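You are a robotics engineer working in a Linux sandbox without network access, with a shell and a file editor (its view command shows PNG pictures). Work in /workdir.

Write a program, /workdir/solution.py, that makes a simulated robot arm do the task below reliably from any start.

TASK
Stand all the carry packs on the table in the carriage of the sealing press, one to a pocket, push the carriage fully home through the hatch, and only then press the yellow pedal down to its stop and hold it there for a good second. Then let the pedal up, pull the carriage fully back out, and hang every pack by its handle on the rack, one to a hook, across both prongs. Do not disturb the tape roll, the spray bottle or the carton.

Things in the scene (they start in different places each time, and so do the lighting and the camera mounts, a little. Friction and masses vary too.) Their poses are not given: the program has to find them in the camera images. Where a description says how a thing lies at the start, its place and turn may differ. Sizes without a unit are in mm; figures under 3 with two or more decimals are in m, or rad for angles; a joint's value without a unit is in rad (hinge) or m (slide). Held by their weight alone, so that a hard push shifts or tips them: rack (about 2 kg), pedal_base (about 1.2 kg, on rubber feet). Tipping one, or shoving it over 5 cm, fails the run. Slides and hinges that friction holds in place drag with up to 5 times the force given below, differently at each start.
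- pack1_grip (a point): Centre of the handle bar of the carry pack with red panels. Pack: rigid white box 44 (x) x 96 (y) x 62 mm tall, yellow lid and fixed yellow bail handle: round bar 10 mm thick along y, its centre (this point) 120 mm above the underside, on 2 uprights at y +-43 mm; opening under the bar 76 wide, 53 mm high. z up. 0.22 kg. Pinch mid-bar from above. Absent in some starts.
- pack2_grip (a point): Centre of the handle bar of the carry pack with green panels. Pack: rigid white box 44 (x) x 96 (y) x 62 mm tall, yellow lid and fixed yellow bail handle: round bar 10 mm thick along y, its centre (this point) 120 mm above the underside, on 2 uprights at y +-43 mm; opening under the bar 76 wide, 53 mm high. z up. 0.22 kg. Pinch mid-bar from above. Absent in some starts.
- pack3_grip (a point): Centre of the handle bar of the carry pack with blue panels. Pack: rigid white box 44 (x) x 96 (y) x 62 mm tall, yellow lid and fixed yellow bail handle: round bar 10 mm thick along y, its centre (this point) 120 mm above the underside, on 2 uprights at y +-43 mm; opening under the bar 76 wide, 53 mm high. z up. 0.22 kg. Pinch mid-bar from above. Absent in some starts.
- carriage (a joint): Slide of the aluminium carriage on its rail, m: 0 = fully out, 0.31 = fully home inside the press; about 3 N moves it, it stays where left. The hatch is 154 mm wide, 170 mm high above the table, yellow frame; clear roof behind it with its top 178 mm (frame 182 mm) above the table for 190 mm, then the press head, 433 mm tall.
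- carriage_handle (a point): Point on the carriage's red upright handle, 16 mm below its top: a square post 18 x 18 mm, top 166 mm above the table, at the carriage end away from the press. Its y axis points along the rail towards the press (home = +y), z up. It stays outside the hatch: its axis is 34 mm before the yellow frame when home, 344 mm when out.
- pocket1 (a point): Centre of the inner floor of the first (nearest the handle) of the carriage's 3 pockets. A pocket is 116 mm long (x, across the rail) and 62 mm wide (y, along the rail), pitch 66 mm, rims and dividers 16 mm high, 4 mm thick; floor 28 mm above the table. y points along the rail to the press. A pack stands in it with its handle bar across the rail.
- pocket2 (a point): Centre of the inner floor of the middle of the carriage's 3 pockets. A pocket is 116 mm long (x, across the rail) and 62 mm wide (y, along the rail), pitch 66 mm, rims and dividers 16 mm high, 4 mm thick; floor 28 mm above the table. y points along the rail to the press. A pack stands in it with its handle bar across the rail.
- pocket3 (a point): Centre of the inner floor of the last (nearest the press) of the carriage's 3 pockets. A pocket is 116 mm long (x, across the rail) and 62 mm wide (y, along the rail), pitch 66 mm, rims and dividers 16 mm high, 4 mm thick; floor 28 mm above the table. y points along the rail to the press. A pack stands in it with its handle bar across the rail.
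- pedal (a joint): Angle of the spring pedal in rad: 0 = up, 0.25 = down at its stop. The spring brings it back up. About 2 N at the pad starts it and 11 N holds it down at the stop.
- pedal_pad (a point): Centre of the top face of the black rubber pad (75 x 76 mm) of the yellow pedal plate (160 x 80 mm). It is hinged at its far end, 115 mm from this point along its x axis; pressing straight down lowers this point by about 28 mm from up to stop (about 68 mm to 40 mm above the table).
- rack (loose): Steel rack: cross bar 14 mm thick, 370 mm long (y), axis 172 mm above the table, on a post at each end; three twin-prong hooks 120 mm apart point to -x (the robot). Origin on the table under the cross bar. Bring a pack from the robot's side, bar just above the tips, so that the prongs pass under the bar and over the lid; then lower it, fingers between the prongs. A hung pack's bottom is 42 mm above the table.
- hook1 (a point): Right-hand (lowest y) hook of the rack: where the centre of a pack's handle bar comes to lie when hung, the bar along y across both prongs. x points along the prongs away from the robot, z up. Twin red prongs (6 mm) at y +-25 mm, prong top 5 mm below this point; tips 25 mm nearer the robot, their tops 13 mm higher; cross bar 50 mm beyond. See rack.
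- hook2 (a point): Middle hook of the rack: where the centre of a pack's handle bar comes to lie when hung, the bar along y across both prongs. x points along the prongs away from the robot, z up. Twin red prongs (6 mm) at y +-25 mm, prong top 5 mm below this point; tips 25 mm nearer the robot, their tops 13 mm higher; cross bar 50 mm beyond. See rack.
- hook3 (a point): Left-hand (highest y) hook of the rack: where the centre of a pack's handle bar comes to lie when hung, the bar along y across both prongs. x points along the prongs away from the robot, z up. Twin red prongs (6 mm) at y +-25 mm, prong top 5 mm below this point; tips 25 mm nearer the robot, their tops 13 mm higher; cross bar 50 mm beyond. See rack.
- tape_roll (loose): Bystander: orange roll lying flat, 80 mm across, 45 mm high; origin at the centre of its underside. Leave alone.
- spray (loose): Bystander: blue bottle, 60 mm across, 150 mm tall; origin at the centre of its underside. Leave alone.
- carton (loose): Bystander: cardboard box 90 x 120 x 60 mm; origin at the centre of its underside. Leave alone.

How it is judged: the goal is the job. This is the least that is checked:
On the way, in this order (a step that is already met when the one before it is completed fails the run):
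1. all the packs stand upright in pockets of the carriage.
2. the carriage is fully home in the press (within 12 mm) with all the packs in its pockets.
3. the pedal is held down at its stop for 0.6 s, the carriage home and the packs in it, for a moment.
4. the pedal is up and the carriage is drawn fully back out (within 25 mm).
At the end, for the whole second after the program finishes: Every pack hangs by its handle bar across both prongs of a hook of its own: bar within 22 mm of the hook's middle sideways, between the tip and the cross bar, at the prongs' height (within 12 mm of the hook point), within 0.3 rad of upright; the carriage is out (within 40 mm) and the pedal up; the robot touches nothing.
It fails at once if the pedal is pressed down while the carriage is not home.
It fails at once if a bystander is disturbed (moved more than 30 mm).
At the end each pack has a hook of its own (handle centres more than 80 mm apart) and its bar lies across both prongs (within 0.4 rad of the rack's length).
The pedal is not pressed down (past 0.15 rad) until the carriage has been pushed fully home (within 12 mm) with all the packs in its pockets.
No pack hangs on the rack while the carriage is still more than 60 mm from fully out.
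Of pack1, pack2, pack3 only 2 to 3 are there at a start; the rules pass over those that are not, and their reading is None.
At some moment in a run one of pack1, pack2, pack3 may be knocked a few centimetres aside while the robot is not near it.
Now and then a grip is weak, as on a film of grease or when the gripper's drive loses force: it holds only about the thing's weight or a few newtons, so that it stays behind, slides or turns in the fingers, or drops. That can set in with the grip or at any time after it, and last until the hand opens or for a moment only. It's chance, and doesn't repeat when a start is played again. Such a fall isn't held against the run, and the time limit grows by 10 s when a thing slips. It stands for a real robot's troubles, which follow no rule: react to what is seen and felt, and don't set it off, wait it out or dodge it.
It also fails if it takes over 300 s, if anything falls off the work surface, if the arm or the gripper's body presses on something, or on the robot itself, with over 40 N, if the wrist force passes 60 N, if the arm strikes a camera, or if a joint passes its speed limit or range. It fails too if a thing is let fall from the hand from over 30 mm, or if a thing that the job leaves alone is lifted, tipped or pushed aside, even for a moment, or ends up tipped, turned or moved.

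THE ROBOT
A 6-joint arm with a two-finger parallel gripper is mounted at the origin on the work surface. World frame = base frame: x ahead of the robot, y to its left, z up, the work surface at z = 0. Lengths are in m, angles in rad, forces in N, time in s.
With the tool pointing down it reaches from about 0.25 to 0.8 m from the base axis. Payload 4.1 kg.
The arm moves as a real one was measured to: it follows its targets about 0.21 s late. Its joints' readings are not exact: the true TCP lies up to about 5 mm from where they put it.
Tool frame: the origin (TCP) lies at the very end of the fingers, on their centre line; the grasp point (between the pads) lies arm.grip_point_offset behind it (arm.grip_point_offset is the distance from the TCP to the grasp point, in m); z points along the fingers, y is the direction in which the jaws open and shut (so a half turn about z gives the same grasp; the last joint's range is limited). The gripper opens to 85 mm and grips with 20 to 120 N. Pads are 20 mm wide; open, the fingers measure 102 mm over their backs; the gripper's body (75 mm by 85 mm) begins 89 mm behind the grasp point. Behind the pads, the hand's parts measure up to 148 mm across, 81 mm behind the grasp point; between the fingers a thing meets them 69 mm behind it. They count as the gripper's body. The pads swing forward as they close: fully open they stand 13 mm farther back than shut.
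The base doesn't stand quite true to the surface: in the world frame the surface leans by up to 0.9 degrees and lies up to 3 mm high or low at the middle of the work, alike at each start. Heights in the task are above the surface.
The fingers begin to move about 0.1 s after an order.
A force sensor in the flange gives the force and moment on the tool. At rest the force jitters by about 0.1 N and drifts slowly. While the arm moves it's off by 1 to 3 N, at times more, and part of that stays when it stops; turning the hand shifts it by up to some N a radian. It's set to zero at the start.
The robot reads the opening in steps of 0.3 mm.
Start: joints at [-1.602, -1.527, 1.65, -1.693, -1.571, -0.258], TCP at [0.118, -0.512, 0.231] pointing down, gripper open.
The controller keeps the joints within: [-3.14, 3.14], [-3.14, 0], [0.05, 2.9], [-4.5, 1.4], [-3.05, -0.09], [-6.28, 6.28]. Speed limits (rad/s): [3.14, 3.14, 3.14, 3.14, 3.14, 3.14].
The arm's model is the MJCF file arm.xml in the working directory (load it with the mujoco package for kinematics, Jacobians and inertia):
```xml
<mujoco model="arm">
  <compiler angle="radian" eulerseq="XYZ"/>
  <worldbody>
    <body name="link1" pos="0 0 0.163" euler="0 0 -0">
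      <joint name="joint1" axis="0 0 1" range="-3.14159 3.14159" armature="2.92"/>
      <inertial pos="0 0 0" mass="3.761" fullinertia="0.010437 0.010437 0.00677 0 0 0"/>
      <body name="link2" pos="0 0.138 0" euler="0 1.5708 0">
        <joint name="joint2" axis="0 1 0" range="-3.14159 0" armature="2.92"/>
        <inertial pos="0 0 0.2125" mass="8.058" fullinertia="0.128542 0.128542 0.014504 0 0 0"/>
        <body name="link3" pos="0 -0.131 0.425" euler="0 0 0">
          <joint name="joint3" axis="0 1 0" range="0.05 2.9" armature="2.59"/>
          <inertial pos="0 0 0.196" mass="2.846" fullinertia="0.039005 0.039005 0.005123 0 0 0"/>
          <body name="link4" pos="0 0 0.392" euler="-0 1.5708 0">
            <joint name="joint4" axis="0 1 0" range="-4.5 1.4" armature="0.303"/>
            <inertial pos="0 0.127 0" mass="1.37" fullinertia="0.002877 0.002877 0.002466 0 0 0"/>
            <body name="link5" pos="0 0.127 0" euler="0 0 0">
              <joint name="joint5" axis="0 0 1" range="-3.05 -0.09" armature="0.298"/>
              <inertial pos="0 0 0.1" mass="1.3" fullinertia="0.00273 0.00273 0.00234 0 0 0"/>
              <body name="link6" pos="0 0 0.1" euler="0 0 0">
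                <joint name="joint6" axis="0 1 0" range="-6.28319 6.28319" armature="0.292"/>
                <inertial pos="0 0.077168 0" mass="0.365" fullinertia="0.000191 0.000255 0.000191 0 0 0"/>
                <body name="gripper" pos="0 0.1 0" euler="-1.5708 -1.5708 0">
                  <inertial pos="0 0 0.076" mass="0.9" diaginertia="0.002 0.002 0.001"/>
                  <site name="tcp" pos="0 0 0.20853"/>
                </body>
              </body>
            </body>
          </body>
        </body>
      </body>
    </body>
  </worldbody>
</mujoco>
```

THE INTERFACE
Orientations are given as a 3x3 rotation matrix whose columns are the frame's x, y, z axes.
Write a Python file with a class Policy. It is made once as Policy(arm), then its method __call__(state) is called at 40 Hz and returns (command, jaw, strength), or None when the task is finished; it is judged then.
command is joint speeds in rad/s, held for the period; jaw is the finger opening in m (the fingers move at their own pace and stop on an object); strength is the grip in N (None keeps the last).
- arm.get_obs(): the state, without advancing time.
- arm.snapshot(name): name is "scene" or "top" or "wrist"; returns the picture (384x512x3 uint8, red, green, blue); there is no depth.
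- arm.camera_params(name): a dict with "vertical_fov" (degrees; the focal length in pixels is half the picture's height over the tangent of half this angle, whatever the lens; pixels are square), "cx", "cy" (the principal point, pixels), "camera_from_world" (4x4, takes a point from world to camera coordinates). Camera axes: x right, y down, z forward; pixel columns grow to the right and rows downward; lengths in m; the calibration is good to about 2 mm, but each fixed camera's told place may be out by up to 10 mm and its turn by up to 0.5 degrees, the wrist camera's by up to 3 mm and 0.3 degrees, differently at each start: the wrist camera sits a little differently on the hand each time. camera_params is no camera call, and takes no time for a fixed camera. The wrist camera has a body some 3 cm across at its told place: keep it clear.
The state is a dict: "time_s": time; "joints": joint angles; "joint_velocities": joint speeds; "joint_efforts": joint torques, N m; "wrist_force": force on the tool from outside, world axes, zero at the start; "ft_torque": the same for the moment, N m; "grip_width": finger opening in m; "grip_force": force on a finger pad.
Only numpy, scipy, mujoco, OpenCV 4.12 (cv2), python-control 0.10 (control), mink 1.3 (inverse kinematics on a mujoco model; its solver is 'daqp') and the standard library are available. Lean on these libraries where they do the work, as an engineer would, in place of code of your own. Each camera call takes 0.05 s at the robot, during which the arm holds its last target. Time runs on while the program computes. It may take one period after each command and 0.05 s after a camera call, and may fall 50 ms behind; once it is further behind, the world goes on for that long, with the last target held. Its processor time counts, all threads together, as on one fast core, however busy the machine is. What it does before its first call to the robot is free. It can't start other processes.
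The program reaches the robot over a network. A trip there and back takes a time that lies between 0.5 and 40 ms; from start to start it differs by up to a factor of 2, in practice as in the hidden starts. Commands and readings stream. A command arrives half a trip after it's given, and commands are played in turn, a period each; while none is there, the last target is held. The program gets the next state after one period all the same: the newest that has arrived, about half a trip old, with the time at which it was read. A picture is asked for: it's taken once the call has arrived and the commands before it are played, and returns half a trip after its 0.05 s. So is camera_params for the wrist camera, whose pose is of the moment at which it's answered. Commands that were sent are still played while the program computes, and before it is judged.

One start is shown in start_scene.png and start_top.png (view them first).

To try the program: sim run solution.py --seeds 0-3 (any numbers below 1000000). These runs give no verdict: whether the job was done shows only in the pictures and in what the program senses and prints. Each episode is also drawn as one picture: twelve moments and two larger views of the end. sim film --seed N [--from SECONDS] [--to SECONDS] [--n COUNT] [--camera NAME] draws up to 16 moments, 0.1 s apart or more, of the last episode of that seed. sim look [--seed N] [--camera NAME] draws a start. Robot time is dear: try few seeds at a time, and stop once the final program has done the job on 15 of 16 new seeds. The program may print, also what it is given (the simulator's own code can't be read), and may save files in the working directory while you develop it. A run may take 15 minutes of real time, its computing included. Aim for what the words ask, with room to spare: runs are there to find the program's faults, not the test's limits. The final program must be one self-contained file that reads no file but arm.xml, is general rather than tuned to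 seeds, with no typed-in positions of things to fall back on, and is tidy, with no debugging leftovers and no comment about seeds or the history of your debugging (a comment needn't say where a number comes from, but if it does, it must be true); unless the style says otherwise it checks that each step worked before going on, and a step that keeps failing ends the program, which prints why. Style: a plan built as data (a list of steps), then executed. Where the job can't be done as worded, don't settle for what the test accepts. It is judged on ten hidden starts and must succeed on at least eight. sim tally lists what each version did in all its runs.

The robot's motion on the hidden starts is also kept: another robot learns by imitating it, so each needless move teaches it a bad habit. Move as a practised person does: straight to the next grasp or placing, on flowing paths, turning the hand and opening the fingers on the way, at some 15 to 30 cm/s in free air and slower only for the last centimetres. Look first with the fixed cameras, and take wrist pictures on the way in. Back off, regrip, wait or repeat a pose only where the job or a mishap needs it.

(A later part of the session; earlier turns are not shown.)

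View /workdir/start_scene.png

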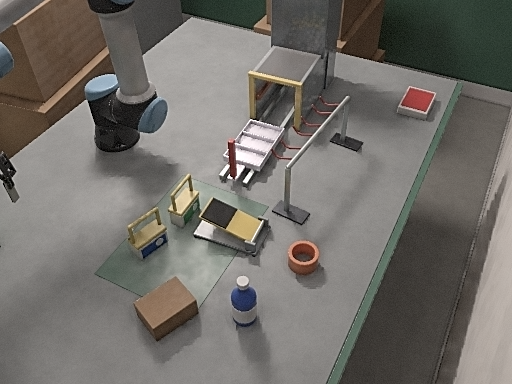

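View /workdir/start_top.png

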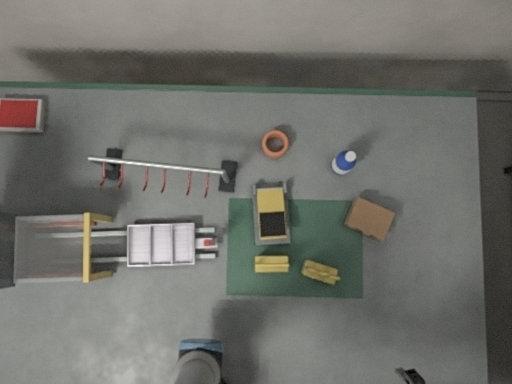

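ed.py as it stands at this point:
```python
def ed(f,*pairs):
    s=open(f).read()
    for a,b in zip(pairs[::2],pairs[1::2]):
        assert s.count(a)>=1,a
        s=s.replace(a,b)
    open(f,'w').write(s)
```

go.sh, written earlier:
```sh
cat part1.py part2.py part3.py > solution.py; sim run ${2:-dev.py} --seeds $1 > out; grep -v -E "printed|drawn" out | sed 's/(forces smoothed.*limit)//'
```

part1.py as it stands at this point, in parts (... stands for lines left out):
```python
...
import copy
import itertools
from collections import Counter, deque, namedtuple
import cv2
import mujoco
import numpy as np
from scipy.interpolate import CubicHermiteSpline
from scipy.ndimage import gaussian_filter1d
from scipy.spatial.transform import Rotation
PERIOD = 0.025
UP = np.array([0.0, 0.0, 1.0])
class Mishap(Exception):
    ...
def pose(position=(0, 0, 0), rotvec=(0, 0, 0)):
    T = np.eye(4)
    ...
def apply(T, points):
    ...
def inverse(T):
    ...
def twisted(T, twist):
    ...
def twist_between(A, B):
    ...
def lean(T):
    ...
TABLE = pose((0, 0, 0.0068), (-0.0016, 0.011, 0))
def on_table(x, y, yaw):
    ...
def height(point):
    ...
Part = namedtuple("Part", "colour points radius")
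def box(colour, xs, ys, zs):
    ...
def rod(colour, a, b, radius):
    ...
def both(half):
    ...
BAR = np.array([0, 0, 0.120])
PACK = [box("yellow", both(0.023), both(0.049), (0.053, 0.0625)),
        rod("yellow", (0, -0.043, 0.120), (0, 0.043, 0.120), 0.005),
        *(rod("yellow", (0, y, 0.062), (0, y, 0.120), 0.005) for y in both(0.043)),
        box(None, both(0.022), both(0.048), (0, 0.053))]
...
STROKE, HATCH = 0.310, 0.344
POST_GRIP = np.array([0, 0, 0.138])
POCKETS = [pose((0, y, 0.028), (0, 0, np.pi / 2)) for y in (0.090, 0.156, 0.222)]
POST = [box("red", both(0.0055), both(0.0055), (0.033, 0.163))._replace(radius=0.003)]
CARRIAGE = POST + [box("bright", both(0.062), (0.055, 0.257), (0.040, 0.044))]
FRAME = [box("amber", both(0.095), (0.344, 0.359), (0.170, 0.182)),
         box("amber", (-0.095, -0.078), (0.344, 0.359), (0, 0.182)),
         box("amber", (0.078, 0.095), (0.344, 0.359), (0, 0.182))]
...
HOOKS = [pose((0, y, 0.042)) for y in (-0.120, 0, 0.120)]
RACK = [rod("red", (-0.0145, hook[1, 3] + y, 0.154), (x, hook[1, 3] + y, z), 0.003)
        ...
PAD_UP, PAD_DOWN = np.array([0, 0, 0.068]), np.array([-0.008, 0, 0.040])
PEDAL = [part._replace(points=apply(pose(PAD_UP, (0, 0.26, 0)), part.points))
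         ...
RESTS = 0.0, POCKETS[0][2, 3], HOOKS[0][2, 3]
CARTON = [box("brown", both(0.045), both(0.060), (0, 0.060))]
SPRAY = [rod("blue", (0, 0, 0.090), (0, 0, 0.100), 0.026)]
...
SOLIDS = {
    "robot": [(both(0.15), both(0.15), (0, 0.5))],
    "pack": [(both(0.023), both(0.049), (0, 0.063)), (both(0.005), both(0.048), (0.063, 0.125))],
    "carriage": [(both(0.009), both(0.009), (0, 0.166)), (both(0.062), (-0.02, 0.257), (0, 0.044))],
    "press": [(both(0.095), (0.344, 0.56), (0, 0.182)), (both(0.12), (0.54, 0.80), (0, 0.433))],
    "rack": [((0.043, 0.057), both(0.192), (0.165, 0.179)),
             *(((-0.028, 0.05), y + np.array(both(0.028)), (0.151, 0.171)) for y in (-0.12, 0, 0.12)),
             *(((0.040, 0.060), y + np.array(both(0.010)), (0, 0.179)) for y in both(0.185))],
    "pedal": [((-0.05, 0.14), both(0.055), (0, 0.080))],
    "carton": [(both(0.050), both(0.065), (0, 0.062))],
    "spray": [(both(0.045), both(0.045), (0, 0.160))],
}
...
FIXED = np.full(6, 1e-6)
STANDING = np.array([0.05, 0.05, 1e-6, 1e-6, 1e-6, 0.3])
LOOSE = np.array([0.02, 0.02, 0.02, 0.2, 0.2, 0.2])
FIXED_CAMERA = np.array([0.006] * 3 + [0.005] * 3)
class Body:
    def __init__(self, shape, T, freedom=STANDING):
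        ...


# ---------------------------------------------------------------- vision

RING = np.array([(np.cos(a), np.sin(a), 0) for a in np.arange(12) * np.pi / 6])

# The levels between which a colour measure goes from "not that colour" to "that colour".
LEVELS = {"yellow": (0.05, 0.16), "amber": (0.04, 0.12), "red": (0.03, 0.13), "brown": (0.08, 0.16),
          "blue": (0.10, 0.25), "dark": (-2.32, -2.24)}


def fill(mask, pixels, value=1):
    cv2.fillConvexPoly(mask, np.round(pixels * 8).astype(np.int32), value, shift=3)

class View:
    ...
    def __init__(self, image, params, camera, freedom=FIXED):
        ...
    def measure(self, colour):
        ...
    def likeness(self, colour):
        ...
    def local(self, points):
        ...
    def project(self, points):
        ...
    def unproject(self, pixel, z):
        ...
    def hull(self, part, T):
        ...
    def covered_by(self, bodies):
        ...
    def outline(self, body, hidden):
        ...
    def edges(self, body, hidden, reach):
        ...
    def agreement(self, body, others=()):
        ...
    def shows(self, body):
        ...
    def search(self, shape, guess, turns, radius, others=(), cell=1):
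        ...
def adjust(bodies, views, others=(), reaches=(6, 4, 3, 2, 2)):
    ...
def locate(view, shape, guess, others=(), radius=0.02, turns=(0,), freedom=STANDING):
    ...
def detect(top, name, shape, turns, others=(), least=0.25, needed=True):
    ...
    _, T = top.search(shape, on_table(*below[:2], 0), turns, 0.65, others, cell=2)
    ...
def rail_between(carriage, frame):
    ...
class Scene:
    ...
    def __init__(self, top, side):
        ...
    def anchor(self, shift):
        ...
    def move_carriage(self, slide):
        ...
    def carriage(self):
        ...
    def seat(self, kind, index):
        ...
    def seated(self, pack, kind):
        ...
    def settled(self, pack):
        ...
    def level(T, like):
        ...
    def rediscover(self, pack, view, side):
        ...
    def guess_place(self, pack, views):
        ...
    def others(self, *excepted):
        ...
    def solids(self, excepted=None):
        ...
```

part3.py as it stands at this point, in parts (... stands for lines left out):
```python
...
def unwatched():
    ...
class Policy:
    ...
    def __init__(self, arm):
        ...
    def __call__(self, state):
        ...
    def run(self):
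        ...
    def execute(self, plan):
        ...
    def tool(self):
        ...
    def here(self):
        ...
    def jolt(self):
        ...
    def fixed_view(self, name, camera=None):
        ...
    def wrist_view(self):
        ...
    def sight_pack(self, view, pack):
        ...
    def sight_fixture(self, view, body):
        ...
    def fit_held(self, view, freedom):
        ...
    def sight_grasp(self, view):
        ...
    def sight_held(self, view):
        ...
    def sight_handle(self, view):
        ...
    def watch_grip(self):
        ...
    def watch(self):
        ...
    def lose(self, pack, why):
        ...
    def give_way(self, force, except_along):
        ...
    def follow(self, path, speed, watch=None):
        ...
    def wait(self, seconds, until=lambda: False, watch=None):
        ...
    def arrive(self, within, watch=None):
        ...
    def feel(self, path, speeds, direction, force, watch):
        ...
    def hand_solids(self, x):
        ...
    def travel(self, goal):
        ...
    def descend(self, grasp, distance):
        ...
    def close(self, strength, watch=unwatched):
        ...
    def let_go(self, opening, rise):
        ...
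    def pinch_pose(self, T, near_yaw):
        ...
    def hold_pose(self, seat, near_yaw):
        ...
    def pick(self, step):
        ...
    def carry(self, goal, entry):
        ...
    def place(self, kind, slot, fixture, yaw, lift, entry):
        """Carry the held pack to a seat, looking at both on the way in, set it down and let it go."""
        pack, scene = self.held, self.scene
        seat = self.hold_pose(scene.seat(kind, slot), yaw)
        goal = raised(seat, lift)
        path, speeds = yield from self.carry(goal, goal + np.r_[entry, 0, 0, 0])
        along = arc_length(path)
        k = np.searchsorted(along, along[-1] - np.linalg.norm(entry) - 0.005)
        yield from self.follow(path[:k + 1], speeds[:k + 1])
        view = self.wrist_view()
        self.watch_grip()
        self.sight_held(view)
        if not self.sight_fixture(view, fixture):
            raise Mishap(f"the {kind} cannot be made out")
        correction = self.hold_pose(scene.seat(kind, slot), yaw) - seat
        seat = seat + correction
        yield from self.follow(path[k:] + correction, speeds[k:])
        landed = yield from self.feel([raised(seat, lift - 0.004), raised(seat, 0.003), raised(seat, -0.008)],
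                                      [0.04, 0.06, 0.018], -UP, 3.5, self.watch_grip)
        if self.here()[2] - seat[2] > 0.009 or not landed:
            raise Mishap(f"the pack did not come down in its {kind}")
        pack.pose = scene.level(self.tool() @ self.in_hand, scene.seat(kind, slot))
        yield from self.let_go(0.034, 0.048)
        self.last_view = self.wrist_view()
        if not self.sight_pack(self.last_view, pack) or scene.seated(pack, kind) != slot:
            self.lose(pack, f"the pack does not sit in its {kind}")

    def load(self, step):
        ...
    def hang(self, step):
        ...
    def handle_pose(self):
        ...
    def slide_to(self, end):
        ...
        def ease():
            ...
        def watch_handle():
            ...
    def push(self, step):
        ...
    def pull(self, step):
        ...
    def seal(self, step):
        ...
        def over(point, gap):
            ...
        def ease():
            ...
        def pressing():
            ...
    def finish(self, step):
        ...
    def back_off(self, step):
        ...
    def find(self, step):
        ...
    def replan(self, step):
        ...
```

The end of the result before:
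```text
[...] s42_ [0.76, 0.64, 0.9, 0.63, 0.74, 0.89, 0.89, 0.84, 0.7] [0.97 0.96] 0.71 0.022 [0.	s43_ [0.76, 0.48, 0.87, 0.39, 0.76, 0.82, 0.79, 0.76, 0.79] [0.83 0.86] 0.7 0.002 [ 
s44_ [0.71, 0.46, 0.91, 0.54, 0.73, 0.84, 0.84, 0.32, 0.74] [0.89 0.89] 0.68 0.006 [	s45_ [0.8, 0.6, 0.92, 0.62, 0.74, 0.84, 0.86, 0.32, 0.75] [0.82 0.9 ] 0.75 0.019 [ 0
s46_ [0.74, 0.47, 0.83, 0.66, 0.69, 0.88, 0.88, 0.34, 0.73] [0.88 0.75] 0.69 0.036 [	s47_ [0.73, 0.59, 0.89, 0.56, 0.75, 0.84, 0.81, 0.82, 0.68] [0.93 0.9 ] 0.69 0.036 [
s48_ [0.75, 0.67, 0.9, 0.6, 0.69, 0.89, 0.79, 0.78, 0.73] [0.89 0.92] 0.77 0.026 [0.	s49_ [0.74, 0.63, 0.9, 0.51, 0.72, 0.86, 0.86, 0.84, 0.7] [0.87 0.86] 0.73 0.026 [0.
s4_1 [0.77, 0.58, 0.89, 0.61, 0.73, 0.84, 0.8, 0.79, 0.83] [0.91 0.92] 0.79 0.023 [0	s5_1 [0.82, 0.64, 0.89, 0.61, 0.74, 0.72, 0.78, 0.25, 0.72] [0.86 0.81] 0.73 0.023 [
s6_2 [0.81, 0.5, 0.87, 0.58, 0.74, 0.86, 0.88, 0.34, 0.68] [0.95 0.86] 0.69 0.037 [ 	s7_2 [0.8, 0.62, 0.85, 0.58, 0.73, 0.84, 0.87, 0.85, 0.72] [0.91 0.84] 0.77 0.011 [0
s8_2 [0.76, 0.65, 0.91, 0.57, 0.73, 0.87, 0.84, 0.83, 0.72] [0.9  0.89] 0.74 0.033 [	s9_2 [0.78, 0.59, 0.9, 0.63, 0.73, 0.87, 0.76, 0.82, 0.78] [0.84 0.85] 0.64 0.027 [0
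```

```bash
cd /workdir; python - <<'E'
from ed import ed
ed('part1.py','"red": (0.03, 0.13)','"red": (0.025, 0.105)')
ed('part3.py','''        landed = yield from self.feel([raised(seat, lift - 0.004), raised(seat, 0.003), raised(seat, -0.008)],''','''        sag = max(apply(self.in_hand, BAR)[2] + self.arm.grip_point_offset, 0)
        landed = yield from self.feel([raised(seat, lift - 0.004), raised(seat, 0.003), raised(seat, -0.008 - sag)],''')
E
sh go.sh 0-3; for i in $(grep -oP 'id \K\d+' out | head -2); do python rd.py $i; done
```

```text
seed 0: ran (48.89 s, 0.28 s of it while the program computed)
  peaks : {'wrist_N': 26.58, 'joint_speed': 0.53}
    id 21636
    44.6 s: hang: there is no room to bring the pack to its place.
    45.4 s: hang: there is no room to bring the pack to its place.
    46.2 s: hang: there is no room to bring the pack to its place.
    47.0 s: hang: there is no room to bring the pack to its place.
    47.6 s: hang: there is no room to bring the pack to its place.
    Stopped: hang failed 5 times, at last because there is no room to bring the pack to its place.
seed 1: ran (50.73 s, 0.27 s of it while the program computed)
  peaks : {'wrist_N': 27.06, 'joint_speed': 0.53}
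    id 21637
    46.5 s: hang: there is no room to bring the pack to its place.
    47.4 s: hang: there is no room to bring the pack to its place.
    48.1 s: hang: there is no room to bring the pack to its place.
    48.9 s: hang: there is no room to bring the pack to its place.
    49.4 s: hang: there is no room to bring the pack to its place.
    Stopped: hang failed 5 times, at last because there is no room to bring the pack to its place.
seed 2: ran (50.93 s, 0.35 s of it while the program computed)
  peaks : {'wrist_N': 26.26, 'joint_speed': 0.53}
    id 21640
    44.2 s: hang: there is no room to bring the pack to its place.
    45.0 s: hang: there is no room to bring the pack to its place.
    46.4 s: hang: the hand met something.
    46.5 s: back_off: the pack slipped from the fingers.
    48.8 s: hang: there is no room to bring the pack to its place.
    49.6 s: hang: there is no room to bring the pack to its place.
    Stopped: hang failed 5 times, at last because there is no room to bring the pack to its place.
seed 3: ran (53.87 s, 0.36 s of it while the program computed)
  peaks : {'wrist_N': 27.86, 'joint_speed': 0.54}
    id 21642
    13.0 s: load: the pack slipped from the fingers.
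    15.8 s: load: the hand met something.
    49.6 s: hang: there is no room to bring the pack to its place.
    50.4 s: hang: there is no room to bring the pack to its place.
    51.2 s: hang: there is no room to bring the pack to its place.
    52.0 s: hang: there is no room to bring the pack to its place.
    52.6 s: hang: there is no room to bring the pack to its place.
    Stopped: hang failed 5 times, at last because there is no room to bring the pack to its place.
4 run
0.1 pick 0 None
   route len=0.48 room=61 ends=237,61 zmax=0.231
   pic2 pack ag=0.95 d=[-2.  -2.3  0.  -0.   0.  -0.6]
   pic2 pack ag=1.00 d=[-3.2 -2.9  0.   0.   0.  -8.1]
   pic3 held d=[-0.2  0.1  1.   0.   0.  -0. ]
3.7 load 0 2
   route len=0.45 room=12 ends=28,12 zmax=0.177
   pic4 held d=[-0.   1.2 -7.6 12.2 17.2  0. ]
   pic4 press ag=0.83 d=[-3.7 -4.1  0.1  0.  -0.   0.6]
   7.80 feel True to-end=[-0.1  0.   7.3]
   pic5 pack ag=0.99 d=[ 0.5  0.3 -0.   0.   0.  -6. ]
8.3 pick 1 None
   route len=0.53 room=23 ends=23,60 zmax=0.193
   pic6 pack ag=0.99 d=[ 1.3 -0.1 -0.  -0.  -0.   4.2]
   pic6 pack ag=1.00 d=[ -2.6  -0.7   0.    0.   -0.  -15.7]
   pic7 held d=[-0.2  0.8 -0.2  0.  -0.  -0. ]
11.8 load 1 1
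   route len=0.53 room=7 ends=7,12 zmax=0.176
   pic8 held d=[-0.   1.6 -8.2  9.3 15.8 -0. ]
   pic8 press ag=0.78 d=[-0.9 -0.3  0.   0.  -0.  -9.1]
   16.23 feel True to-end=[-0.   0.1  7.4]
   pic9 pack ag=0.99 d=[  0.8   0.2  -0.    0.    0.  -12.2]
16.7 pick 2 None
   route len=0.59 room=23 ends=23,61 zmax=0.194
   pic10 pack ag=0.99 d=[ 1.5 -0.2 -0.  -0.  -0.  13.6]
   pic11 held d=[-0.   0.4  0.9 -0.  -0.  -0. ]
20.4 load 2 0
   route len=0.59 room=12 ends=41,12 zmax=0.175
   pic12 held d=[-0.   1.3 -6.6  6.6 12.2  0. ]
   pic12 press ag=0.91 d=[ 0.3 -0.   0.   0.  -0.  -0.3]
   25.12 feel True to-end=[0.  0.1 7.4]
   pic13 pack ag=0.95 d=[ 0.9  0.3 -0.   0.   0.  -7.4]
25.6 push  None
   route len=0.23 room=23 ends=23,54 zmax=0.222
   pic14 post ag=0.48 d=[ 1.3  2.9 -0.  -0.   0.  -0. ]
   30.28 feel True to-end=[-1.7 -7.7  0.1]
   pic15 post ag=0.77 d=[-0.8 -0.2  0.   0.  -0.   0. ]
30.8 seal  None
   route len=0.42 room=20 ends=20,62 zmax=0.198
   pic16 pedal ag=0.99 d=[ 0.6  3.7 -0.  -0.  -0.  -9.1]
36.0 pull  None
   route len=0.43 room=22 ends=22,45 zmax=0.230
   pic17 post ag=0.79 d=[-0.3 -0.1 -0.   0.  -0.   0. ]
   41.43 feel True to-end=[ 3.1 10.8  1.4]
   pic18 post ag=0.60 d=[ 1.2  1.5 -0.   0.   0.   0. ]
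42.0 pick 0 None
   route len=0.30 room=31 ends=31,61 zmax=0.216
   pic19 pack ag=0.94 d=[ 0.6 -4.5 -0.   0.   0.   0.9]
   pic19 pack ag=0.97 d=[-0.2 -5.2 -0.  -0.  -0.   8.1]
   pic19 pack ag=0.73 d=[ 0.  -5.5  0.  -0.   0.   6.5]
   pic19 pack ag=0.73 d=[ 0.  -5.5  0.  -0.   0.   6.5]
   pic20 held d=[-0.5  1.  -5.   0.   0.   0. ]
44.5 hang 0 2
   route len=0.40 room=-0 ends=9,-0 zmax=0.180
44.6 s: hang: there is no room to bring the pack to its place.
44.6 back_off  None
   pic21 held d=[-0.   0.4 -5.2  9.4  9.5 -0. ]
45.4 hang 0 2
   route len=0.39 room=-0 ends=20,-0 zmax=0.189
45.4 s: hang: there is no room to bring the pack to its place.
45.4 back_off  None
   pic22 held d=[-0.   0.1 -4.9  7.4  8.7 -0. ]
46.2 hang 0 2
   route len=0.40 room=-0 ends=9,-0 zmax=0.181
46.2 s: hang: there is no room to bring the pack to its place.
46.2 back_off  None
   pic23 held d=[-0.   0.2 -4.7  5.2  7.5  0. ]
46.9 hang 0 2
   route len=0.39 room=-0 ends=20,-0 zmax=0.188
47.0 s: hang: there is no room to bring the pack to its place.
47.0 back_off  None
   pic24 held d=[-0.   0.2 -4.6  1.4  9.2 -0. ]
47.5 hang 0 2
   route len=0.40 room=-0 ends=10,-0 zmax=0.181
47.6 s: hang: there is no room to bring the pack to its place.
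Stopped: hang failed 5 times, at last because there is no room to bring the pack to its place.
0.1 pick 0 None
   route len=0.51 room=61 ends=209,61 zmax=0.231
   pic2 pack ag=0.95 d=[  6.2  -5.1  -0.1   0.   -0.  -19.9]
   pic3 held d=[ 0.3 -0.3 -2.8  0.  -0.  -0. ]
3.8 load 0 2
   route len=0.46 room=13 ends=29,13 zmax=0.176
   pic4 held d=[-0.  -0.2 -5.2  2.5  0.7  0. ]
   pic4 press ag=0.87 d=[ 4.3 -7.1 -0.  -0.  -0.  -5.3]
   7.49 feel True to-end=[-0. -0.  7.]
   pic5 pack ag=0.95 d=[ 0.6  0.3 -0.   0.   0.  -9.3]
8.0 pick 1 None
   route len=0.67 room=23 ends=23,61 zmax=0.194
   pic6 pack ag=0.99 d=[ 3.4 -6.6 -0.  -0.  -0.  -3.6]
   pic6 pack ag=1.00 d=[  2.7  -8.   -0.   -0.   -0.  -28.8]
   pic7 held d=[ 0.9  0.6 -3.   0.   0.   0. ]
11.9 load 1 1
   route len=0.64 room=5 ends=5,13 zmax=0.174
   pic8 held d=[  0.    0.8  -4.3   4.2 -11.7  -0. ]
   pic8 press ag=0.88 d=[ 0.5  1.4 -0.   0.  -0.  -5.6]
   16.47 feel True to-end=[-0.1 -0.   7. ]
   pic9 pack ag=1.00 d=[ 0.5  1.7 -0.   0.   0.  -6.7]
17.0 pick 2 None
   route len=0.69 room=23 ends=23,61 zmax=0.195
   pic10 pack ag=0.97 d=[-0.   1.3 -0.   0.   0.  10.9]
   pic11 held d=[ 0.9  1.3 -4.2  0.  -0.  -0. ]
21.0 load 2 0
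   route len=0.67 room=13 ends=95,13 zmax=0.174
   pic12 held d=[  0.    1.   -6.8   7.  -11.7  -0. ]
   pic12 press ag=0.88 d=[-1.1 -1.3  0.  -0.   0.  -3.6]
   25.63 feel True to-end=[-0.  -0.1  7. ]
   pic13 pack ag=0.98 d=[ 0.7  1.8 -0.   0.   0.  -7.2]
26.1 push  None
   route len=0.23 room=23 ends=23,54 zmax=0.222
   pic14 post ag=0.82 d=[ 2.3 -0.6 -0.  -0.   0.  -0. ]
   30.81 feel True to-end=[ -1.8 -11.9  -0.1]
   pic15 post ag=0.84 d=[ 1.2  0.3 -0.  -0.   0.   0. ]
31.4 seal  None
   route len=0.60 room=24 ends=24,40 zmax=0.198
   pic16 pedal ag=0.99 d=[ -0.2   0.2   0.   -0.    0.  -14.7]
37.2 pull  None
   route len=0.61 room=22 ends=22,45 zmax=0.230
   pic17 post ag=0.96 d=[ 1.3 -0.1 -0.  -0.   0.   0. ]
   43.67 feel True to-end=[-0.8  7.4  1.7]
   pic18 post ag=0.71 d=[ 2.3  1.5 -0.  -0.   0.   0. ]
44.2 pick 2 None
   route len=0.22 room=32 ends=32,54 zmax=0.209
   pic19 pack ag=0.95 d=[ 1.2 -0.9 -0.   0.   0.   4.6]
   pic19 pack ag=0.77 d=[-9.5  6.   0.1 -0.   0.  15. ]
   pic19 pack ag=0.99 d=[ 1.1 -0.9 -0.  -0.  -0.  13.4]
   pic20 held d=[ 0.6  1.7 -6.3  0.  -0.   0. ]
46.5 hang 2 0
   route len=0.35 room=-0 ends=10,-0 zmax=0.179
46.5 s: hang: there is no room to bring the pack to its place.
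46.5 back_off  None
   pic21 held d=[  0.    1.2  -6.2   5.5 -10.6  -0. ]
47.3 hang 2 0
   route len=0.35 room=-0 ends=21,-0 zmax=0.179
47.4 s: hang: there is no room to bring the pack to its place.
47.4 back_off  None
   pic22 held d=[ 0.  -0.1 -5.8  7.7 -9.3  0. ]
48.1 hang 2 0
   route len=0.35 room=-0 ends=9,-0 zmax=0.179
48.1 s: hang: there is no room to bring the pack to its place.
48.1 back_off  None
   pic23 held d=[  0.    0.4  -6.4   1.6 -10.1   0. ]
48.8 hang 2 0
   route len=0.35 room=-0 ends=21,-0 zmax=0.179
48.9 s: hang: there is no room to bring the pack to its place.
48.9 back_off  None
   pic24 held d=[  0.    0.1  -6.4  -0.5 -10.1  -0. ]
49.4 hang 2 0
   route len=0.35 room=-0 ends=11,-0 zmax=0.180
49.4 s: hang: there is no room to bring the pack to its place.
Stopped: hang failed 5 times, at last because there is no room to bring the pack to its place.
```

```bash
cd /workdir; python rd.py 21642 | sed -n 10,42p; python rd.py 21642 11.6 13.3 2; echo;python rd.py 21642 15.2 16 2; echo; python rd.py 21640 | tail -32|head -24;  python rd.py 21640 45.6 46.6 2; python rd.py 21642 p "range(6,14)"
```

View /workdir/m.png

```text
   7.95 feel True to-end=[ 0.  -0.1  7. ]
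   pic5 pack ag=0.96 d=[  0.1   0.   -0.   -0.    0.  -13.1]
8.5 pick 1 None
   route len=0.49 room=23 ends=23,61 zmax=0.193
   pic6 pack ag=0.98 d=[ 0.1 -3.3  0.  -0.  -0.  -7.2]
   pic7 held d=[ 0.6  1.   2.5  0.  -0.   0. ]
11.8 load 1 1
   route len=0.46 room=12 ends=56,12 zmax=0.174
13.0 s: load: the pack slipped from the fingers.
13.0 back_off  None
13.4 find 1 None
   pic8 pack ag=0.99 d=[-26.7  29.8   0.3   0.3   0.1  50.9]
   pic8 pack ag=0.52 d=[-15.5  22.2   0.2   0.3   0.   38.3]
   pic8 pack ag=0.28 d=[-10.5  17.7   0.1   0.3   0.    4.5]
13.8 pick 1 None
   route len=0.05 room=32 ends=82,32 zmax=0.210
   pic9 pack ag=0.99 d=[-0.  -0.3  0.   0.  -0.  -1. ]
   pic10 held d=[ 0.3  0.1  1.9  0.   0.  -0. ]
15.4 load 1 1
   route len=0.33 room=12 ends=65,12 zmax=0.173
15.8 s: load: the hand met something.
15.8 back_off  None
   pic11 held d=[ 0.  -0.1  1.9  1.8 -5.7  0. ]
16.6 load 1 1
   route len=0.33 room=12 ends=65,12 zmax=0.174
   pic12 held d=[-0.   1.  -7.9 13.6 11.9 -0. ]
   pic12 press ag=0.84 d=[ 0.9 -8.6 -0.   0.   0.  -3.1]
   20.06 feel True to-end=[-0.1  0.1  7.3]
   pic13 pack ag=0.95 d=[  0.5   0.4  -0.    0.    0.  -10.3]
20.6 pick 2 None
   route len=0.66 room=23 ends=23,61 zmax=0.194
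   pic14 pack ag=0.98 d=[ -2.4  -0.2   0.   -0.   -0.  -12.3]
   pic15 held d=[ 0.3  0.1  1.3 -0.  -0.  -0. ]
11.600 [ 445.7 -235.8  103.7] [ 445.7 -235.8  103.5] [-0.5 -0.2 -0.5] [ 0.   -0.01 -0.01] 17.3 0.0
11.650 [ 445.7 -235.8  103.6] [ 445.7 -235.8  103.5] [1.1 1.1 0.4] [ 0.13 -0.18 -0.  ] 9.8 0.5
11.700 [ 445.8 -235.8  103.7] [ 445.7 -235.8  103.5] [-0.2  0.5  1.2] [ 0.17 -0.09 -0.  ] 7.8 26.0
11.808 [ 445.8 -235.8  103.6] [ 445.7 -235.8  103.5] [-0.2  0.9  1.3] [ 0.21 -0.1   0.  ] 7.8 26.0
11.858 [ 445.8 -235.8  103.6] [ 445.7 -235.8  103.5] [-0.   0.7  1.5] [ 0.22 -0.1   0.01] 7.8 26.0
11.908 [ 445.8 -235.8  103.6] [ 445.7 -235.8  103.5] [-0.   0.8  1.5] [ 0.23 -0.09  0.  ] 7.8 26.1
11.958 [ 445.8 -235.8  103.6] [ 445.7 -235.8  112.5] [-0.1  1.   1.6] [ 0.23 -0.08 -0.  ] 7.8 26.1
12.008 [ 445.8 -235.8  103.6] [ 445.7 -235.8  121.4] [-0.1  0.7  1.6] [ 0.23 -0.1   0.  ] 7.8 26.1
12.058 [ 445.8 -235.8  103.7] [ 445.7 -235.8  130.4] [0.  0.2 0.1] [ 0.06 -0.15  0.  ] 7.8 25.9
12.108 [ 445.6 -235.7  103.8] [ 445.7 -235.8  139.4] [-0.3  0.1 -3.5] [-0.   -0.01 -0.01] 7.8 25.6
12.158 [ 445.5 -235.6  104.8] [ 445.7 -235.8  148.4] [-0.3 -0.  -4.3] [-0.01 -0.   -0.  ] 7.8 25.6
12.208 [ 445.4 -235.5  107.2] [ 445.7 -235.8  157.3] [-0.7  0.1 -3.9] [ 0.01 -0.   -0.01] 7.8 25.6
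12.258 [ 445.4 -235.5  111.4] [ 443.2 -226.9  158.9] [-0.2  0.1 -3.7] [-0.01 -0.01 -0.  ] 7.8 25.6
12.308 [ 445.4 -235.5  117.3] [ 440.4 -216.8  159.5] [-0.7  0.1 -4. ] [-0.   -0.01 -0.  ] 7.8 25.6
12.358 [ 445.5 -235.6  124.5] [ 437.6 -206.8  160.1] [-0.1 -0.1 -3.9] [-0.03 -0.01 -0.01] 7.8 25.6
12.408 [ 445.5 -235.3  132.4] [ 434.8 -196.7  160.7] [ 0.2 -0.7 -3.1] [-0.09 -0.03  0.  ] 7.8 25.6
12.458 [ 445.3 -234.2  140. ] [ 432.  -186.7  161.3] [-0.  -1.2 -3.3] [-0.18 -0.04 -0.01] 7.8 25.6
12.508 [ 444.6 -231.7  146.7] [ 429.2 -176.6  161.9] [-0.2 -1.2 -2.4] [-0.24 -0.06  0.  ] 7.8 25.6
12.558 [ 443.3 -227.2  151.8] [ 426.5 -166.6  162.5] [ 0.8 -1.3 -2.1] [-0.18 -0.04 -0.  ] 7.8 25.3
12.608 [ 441.5 -220.7  155.3] [ 423.7 -156.5  163.1] [-0.  -1.3 -2.8] [-0.17 -0.04 -0.01] 7.8 24.6
12.658 [ 439.3 -212.7  157.6] [ 420.9 -146.5  163.7] [-0.4 -1.  -2.2] [-0.14 -0.02 -0.  ] 7.8 23.8
12.708 [ 436.8 -203.7  159.1] [ 418.2 -136.4  164.3] [ 0.3  0.3 -2.9] [-0.13 -0.02 -0.  ] 7.8 23.3
12.758 [ 434.1 -194.1  160.1] [ 415.5 -126.4  164.8] [-0.2 -0.8 -3.2] [-0.11 -0.02 -0.  ] 7.8 23.3
12.808 [ 431.5 -184.3  161. ] [ 412.8 -116.3  165.4] [-0.1 -0.3 -2.5] [-0.08 -0.04 -0.  ] 7.5 23.3
12.858 [ 428.7 -174.4  161.7] [ 410.2 -106.2  166. ] [-0.7 -0.2 -3.6] [-0.05 -0.03 -0.01] 7.5 23.4
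12.908 [ 426.  -164.4  162.4] [407.6 -96.1 166.6] [ 0.7  0.1 -3.5] [-0.03 -0.02 -0.01] 7.5 23.4
12.958 [ 423.3 -154.4  163. ] [405.  -86.  167.2] [ 0.3 -0.  -3. ] [-0.01  0.01 -0.01] 7.5 23.4
13.008 [ 420.7 -144.4  163.9] [ 413.5 -118.8  165.3] [-0.4  0.5 -0.2] [ 0.03  0.04 -0.01] 1.7 0.0
13.058 [ 418.  -134.4  164.5] [ 413.5 -118.8  165.3] [-0.4 -0.5  0. ] [-0.01  0.   -0.  ] 0.0 0.0
13.108 [ 415.3 -124.4  165.1] [ 413.5 -118.8  165.3] [-0.9 -0.1 -0.4] [ 0.04  0.01 -0.01] 0.0 0.0
13.158 [ 412.9 -115.4  165.6] [ 413.5 -118.8  165.3] [-0.8  1.3 -0.6] [ 0.16  0.04 -0.  ] 4.7 0.0
13.208 [ 411.2 -108.9  166. ] [ 413.6 -118.8  174.3] [-1.5  2.2 -0.2] [ 0.24  0.06 -0.  ] 12.2 0.0
13.258 [ 410.5 -106.1  166.3] [ 413.7 -118.9  183.3] [-1.6  1.3 -0.7] [ 0.25  0.08 -0.01] 19.7 0.0

15.200 [ 393.2 -115.1  104.2] [ 393.2 -115.1  103.9] [-0.4 -0.2 -0.1] [-0.   -0.01 -0.  ] 24.7 0.0
15.250 [ 393.2 -115.1  104.1] [ 393.2 -115.1  103.9] [-0.5  0.2  0.1] [ 0.   -0.01 -0.01] 17.3 0.0
15.300 [ 393.2 -115.1  104. ] [ 393.2 -115.1  103.9] [-0.5 -0.   0.2] [ 0. -0. -0.] 9.8 0.4
15.350 [ 393.3 -115.2  104.1] [ 393.2 -115.1  103.9] [-1.6  0.7  3.3] [ 0.22  0.31 -0.01] 7.8 25.9
15.458 [ 393.3 -115.2  104.1] [ 393.2 -115.1  103.9] [-1.8  1.   4.1] [ 0.25  0.38 -0.01] 7.8 26.0
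15.508 [ 393.3 -115.2  104.1] [ 393.2 -115.1  108.4] [-1.8  0.9  4.3] [ 0.27  0.4  -0.03] 7.8 26.0
15.558 [ 393.3 -115.2  104.1] [ 393.2 -115.1  117.3] [-1.7  1.   4.5] [ 0.28  0.41 -0.02] 7.8 26.0
15.608 [ 393.3 -115.2  104.1] [ 393.2 -115.1  126.3] [-1.7  0.9  3.6] [ 0.23  0.34 -0.02] 7.8 26.0
15.658 [ 393.2 -115.1  104.2] [ 393.2 -115.1  135.3] [ 0.1 -0.4 -2. ] [-0.03 -0.1   0.  ] 7.8 25.4
15.708 [ 393.1 -115.   104.6] [ 393.2 -115.1  144.2] [-0.  -0.1 -3.7] [ 0.   -0.01 -0.01] 7.8 25.4
15.758 [ 392.9 -114.9  106.3] [ 393.2 -115.1  153.2] [-0.1 -0.  -4.3] [ 0.01 -0.01  0.  ] 7.8 25.4
15.808 [ 392.9 -114.9  109.5] [ 392.9 -111.2  159.2] [-0.5  0.  -4.5] [-0.01 -0.02 -0.  ] 7.8 25.4
15.858 [ 392.9 -114.9  114.6] [ 392.9 -114.9  107.9] [-1.   0.1 -5. ] [ 0.   -0.01 -0.  ] 7.8 25.4
15.908 [ 393.1 -115.   120.8] [ 393.3 -115.2  104.1] [-0.7  0.3 -0.2] [ 0.04  0.09 -0.  ] 7.8 25.4
15.958 [ 393.7 -115.5  122.9] [ 393.2 -115.1  107.8] [-0.1 -0.3 -0.3] [-0.07 -0.1  -0.01] 7.8 25.4

44.2 back_off  None
   pic21 held d=[-0.   0.7 -6.4  6.7 23.  -0. ]
45.0 hang 0 2
   route len=0.38 room=-0 ends=21,-0 zmax=0.180
45.0 s: hang: there is no room to bring the pack to its place.
45.0 back_off  None
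   pic22 held d=[ -0.    2.3 -12.3  16.4  12.5   0. ]
45.7 hang 0 2
   route len=0.38 room=4 ends=8,4 zmax=0.182
46.4 s: hang: the hand met something.
46.4 back_off  None
46.5 s: back_off: the pack slipped from the fingers.
46.5 back_off  None
46.9 find 0 None
   pic23 pack ag=0.81 d=[-16.8 -18.9   0.2   2.5   0.3 197.7]
   pic23 pack ag=0.88 d=[-13.1 -17.3   0.2   2.5   0.3 185.9]
   pic23 pack ag=0.56 d=[ -5.1 -17.2   0.1   2.5   0.3 167.9]
47.2 pick 0 None
   route len=0.04 room=32 ends=58,32 zmax=0.213
   pic24 pack ag=0.88 d=[ 0.3 -0.2 -0.  -0.   0.   4.7]
   pic24 pack ag=0.75 d=[ 0.1 -2.9 -0.   0.   0.   0.3]
   pic24 pack ag=1.00 d=[ -1.   -1.3   0.   -0.    0.  -16. ]
   pic25 held d=[-0.7  1.4 -8.2  0.   0.   0. ]
48.7 hang 0 2
45.600 [447.5 153.5 139.2] [447.2 153.5 133.2] [-0.4  0.5  4.6] [-0.18 -0.01  0.01] 7.5 27.4
45.650 [447.4 153.5 136.8] [447.2 153.5 133.2] [-0.4  0.8  4.7] [-0.13 -0.01 -0.01] 7.5 28.7
45.758 [447.4 153.5 134.2] [447.2 153.5 133.2] [-0.2  1.3  3.9] [-0.07 -0.01 -0.  ] 7.5 30.3
45.808 [447.4 153.5 133.8] [447.2 153.5 137.6] [-0.3  1.5  3.9] [-0.08  0.   -0.  ] 7.5 30.5
45.858 [447.4 153.5 133.6] [447.2 153.5 146.5] [-0.3  1.4  3.7] [-0.09  0.02 -0.01] 7.5 30.6
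45.908 [447.4 153.5 133.5] [447.2 153.5 155.3] [-0.3  1.   3.6] [-0.1   0.   -0.01] 7.5 30.6
45.958 [447.4 153.5 133.6] [448.6 153.9 161.7] [ 0.5  1.5 -0.4] [-0.02 -0.22 -0.01] 7.5 30.2
46.008 [447.1 153.5 134. ] [452.4 155.1 164.3] [-0.   1.3 -3.4] [-0.01 -0.03 -0.01] 7.5 29.8
46.058 [446.9 153.5 135.5] [456.6 156.5 167.2] [-0.4  1.3 -4. ] [-0.01 -0.02 -0.01] 7.5 29.0
46.108 [446.9 153.5 138.6] [461.4 157.9 169.6] [-0.7  1.2 -3.9] [-0.01  0.    0.  ] 7.5 28.1
46.158 [447.2 153.6 143.2] [466.6 159.3 172. ] [-0.4  0.7 -3.2] [-0.02  0.01  0.  ] 7.5 27.2
46.208 [448.  153.8 148.7] [472.  160.6 173.8] [-0.3  1.6 -3.2] [-0.02  0.05 -0.  ] 7.5 26.4
46.258 [449.5 154.3 154.2] [477.4 161.9 175.4] [-1.2  0.8 -3. ] [-0.02  0.08 -0.  ] 7.5 25.6
46.308 [451.9 155.  159.1] [482.8 163.  176.4] [-1.1  1.1 -3.4] [-0.02  0.1  -0.01] 7.5 24.8
46.358 [455.  155.9 163.1] [488.1 164.1 177.1] [-0.9  0.8 -3.2] [-0.01  0.1  -0.01] 7.5 23.9
46.408 [458.9 157.1 166.4] [493.5 165.1 177.6] [-1.6  1.5 -2.3] [-0.    0.08 -0.01] 7.5 23.4
46.458 [463.6 158.2 169.4] [461.2 157.7 167.8] [0.1 0.6 0.3] [ 0.15 -0.04  0.  ] 1.0 0.0
46.508 [468.3 159.5 171.5] [461.2 157.7 167.8] [-0.1  1.2 -0. ] [ 0.05 -0.13 -0.02] 0.0 0.0
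46.558 [471.2 160.2 172.6] [461.2 157.7 167.8] [ 1.1  1.1 -0.4] [ 0.06 -0.24 -0.03] 0.0 0.0
```

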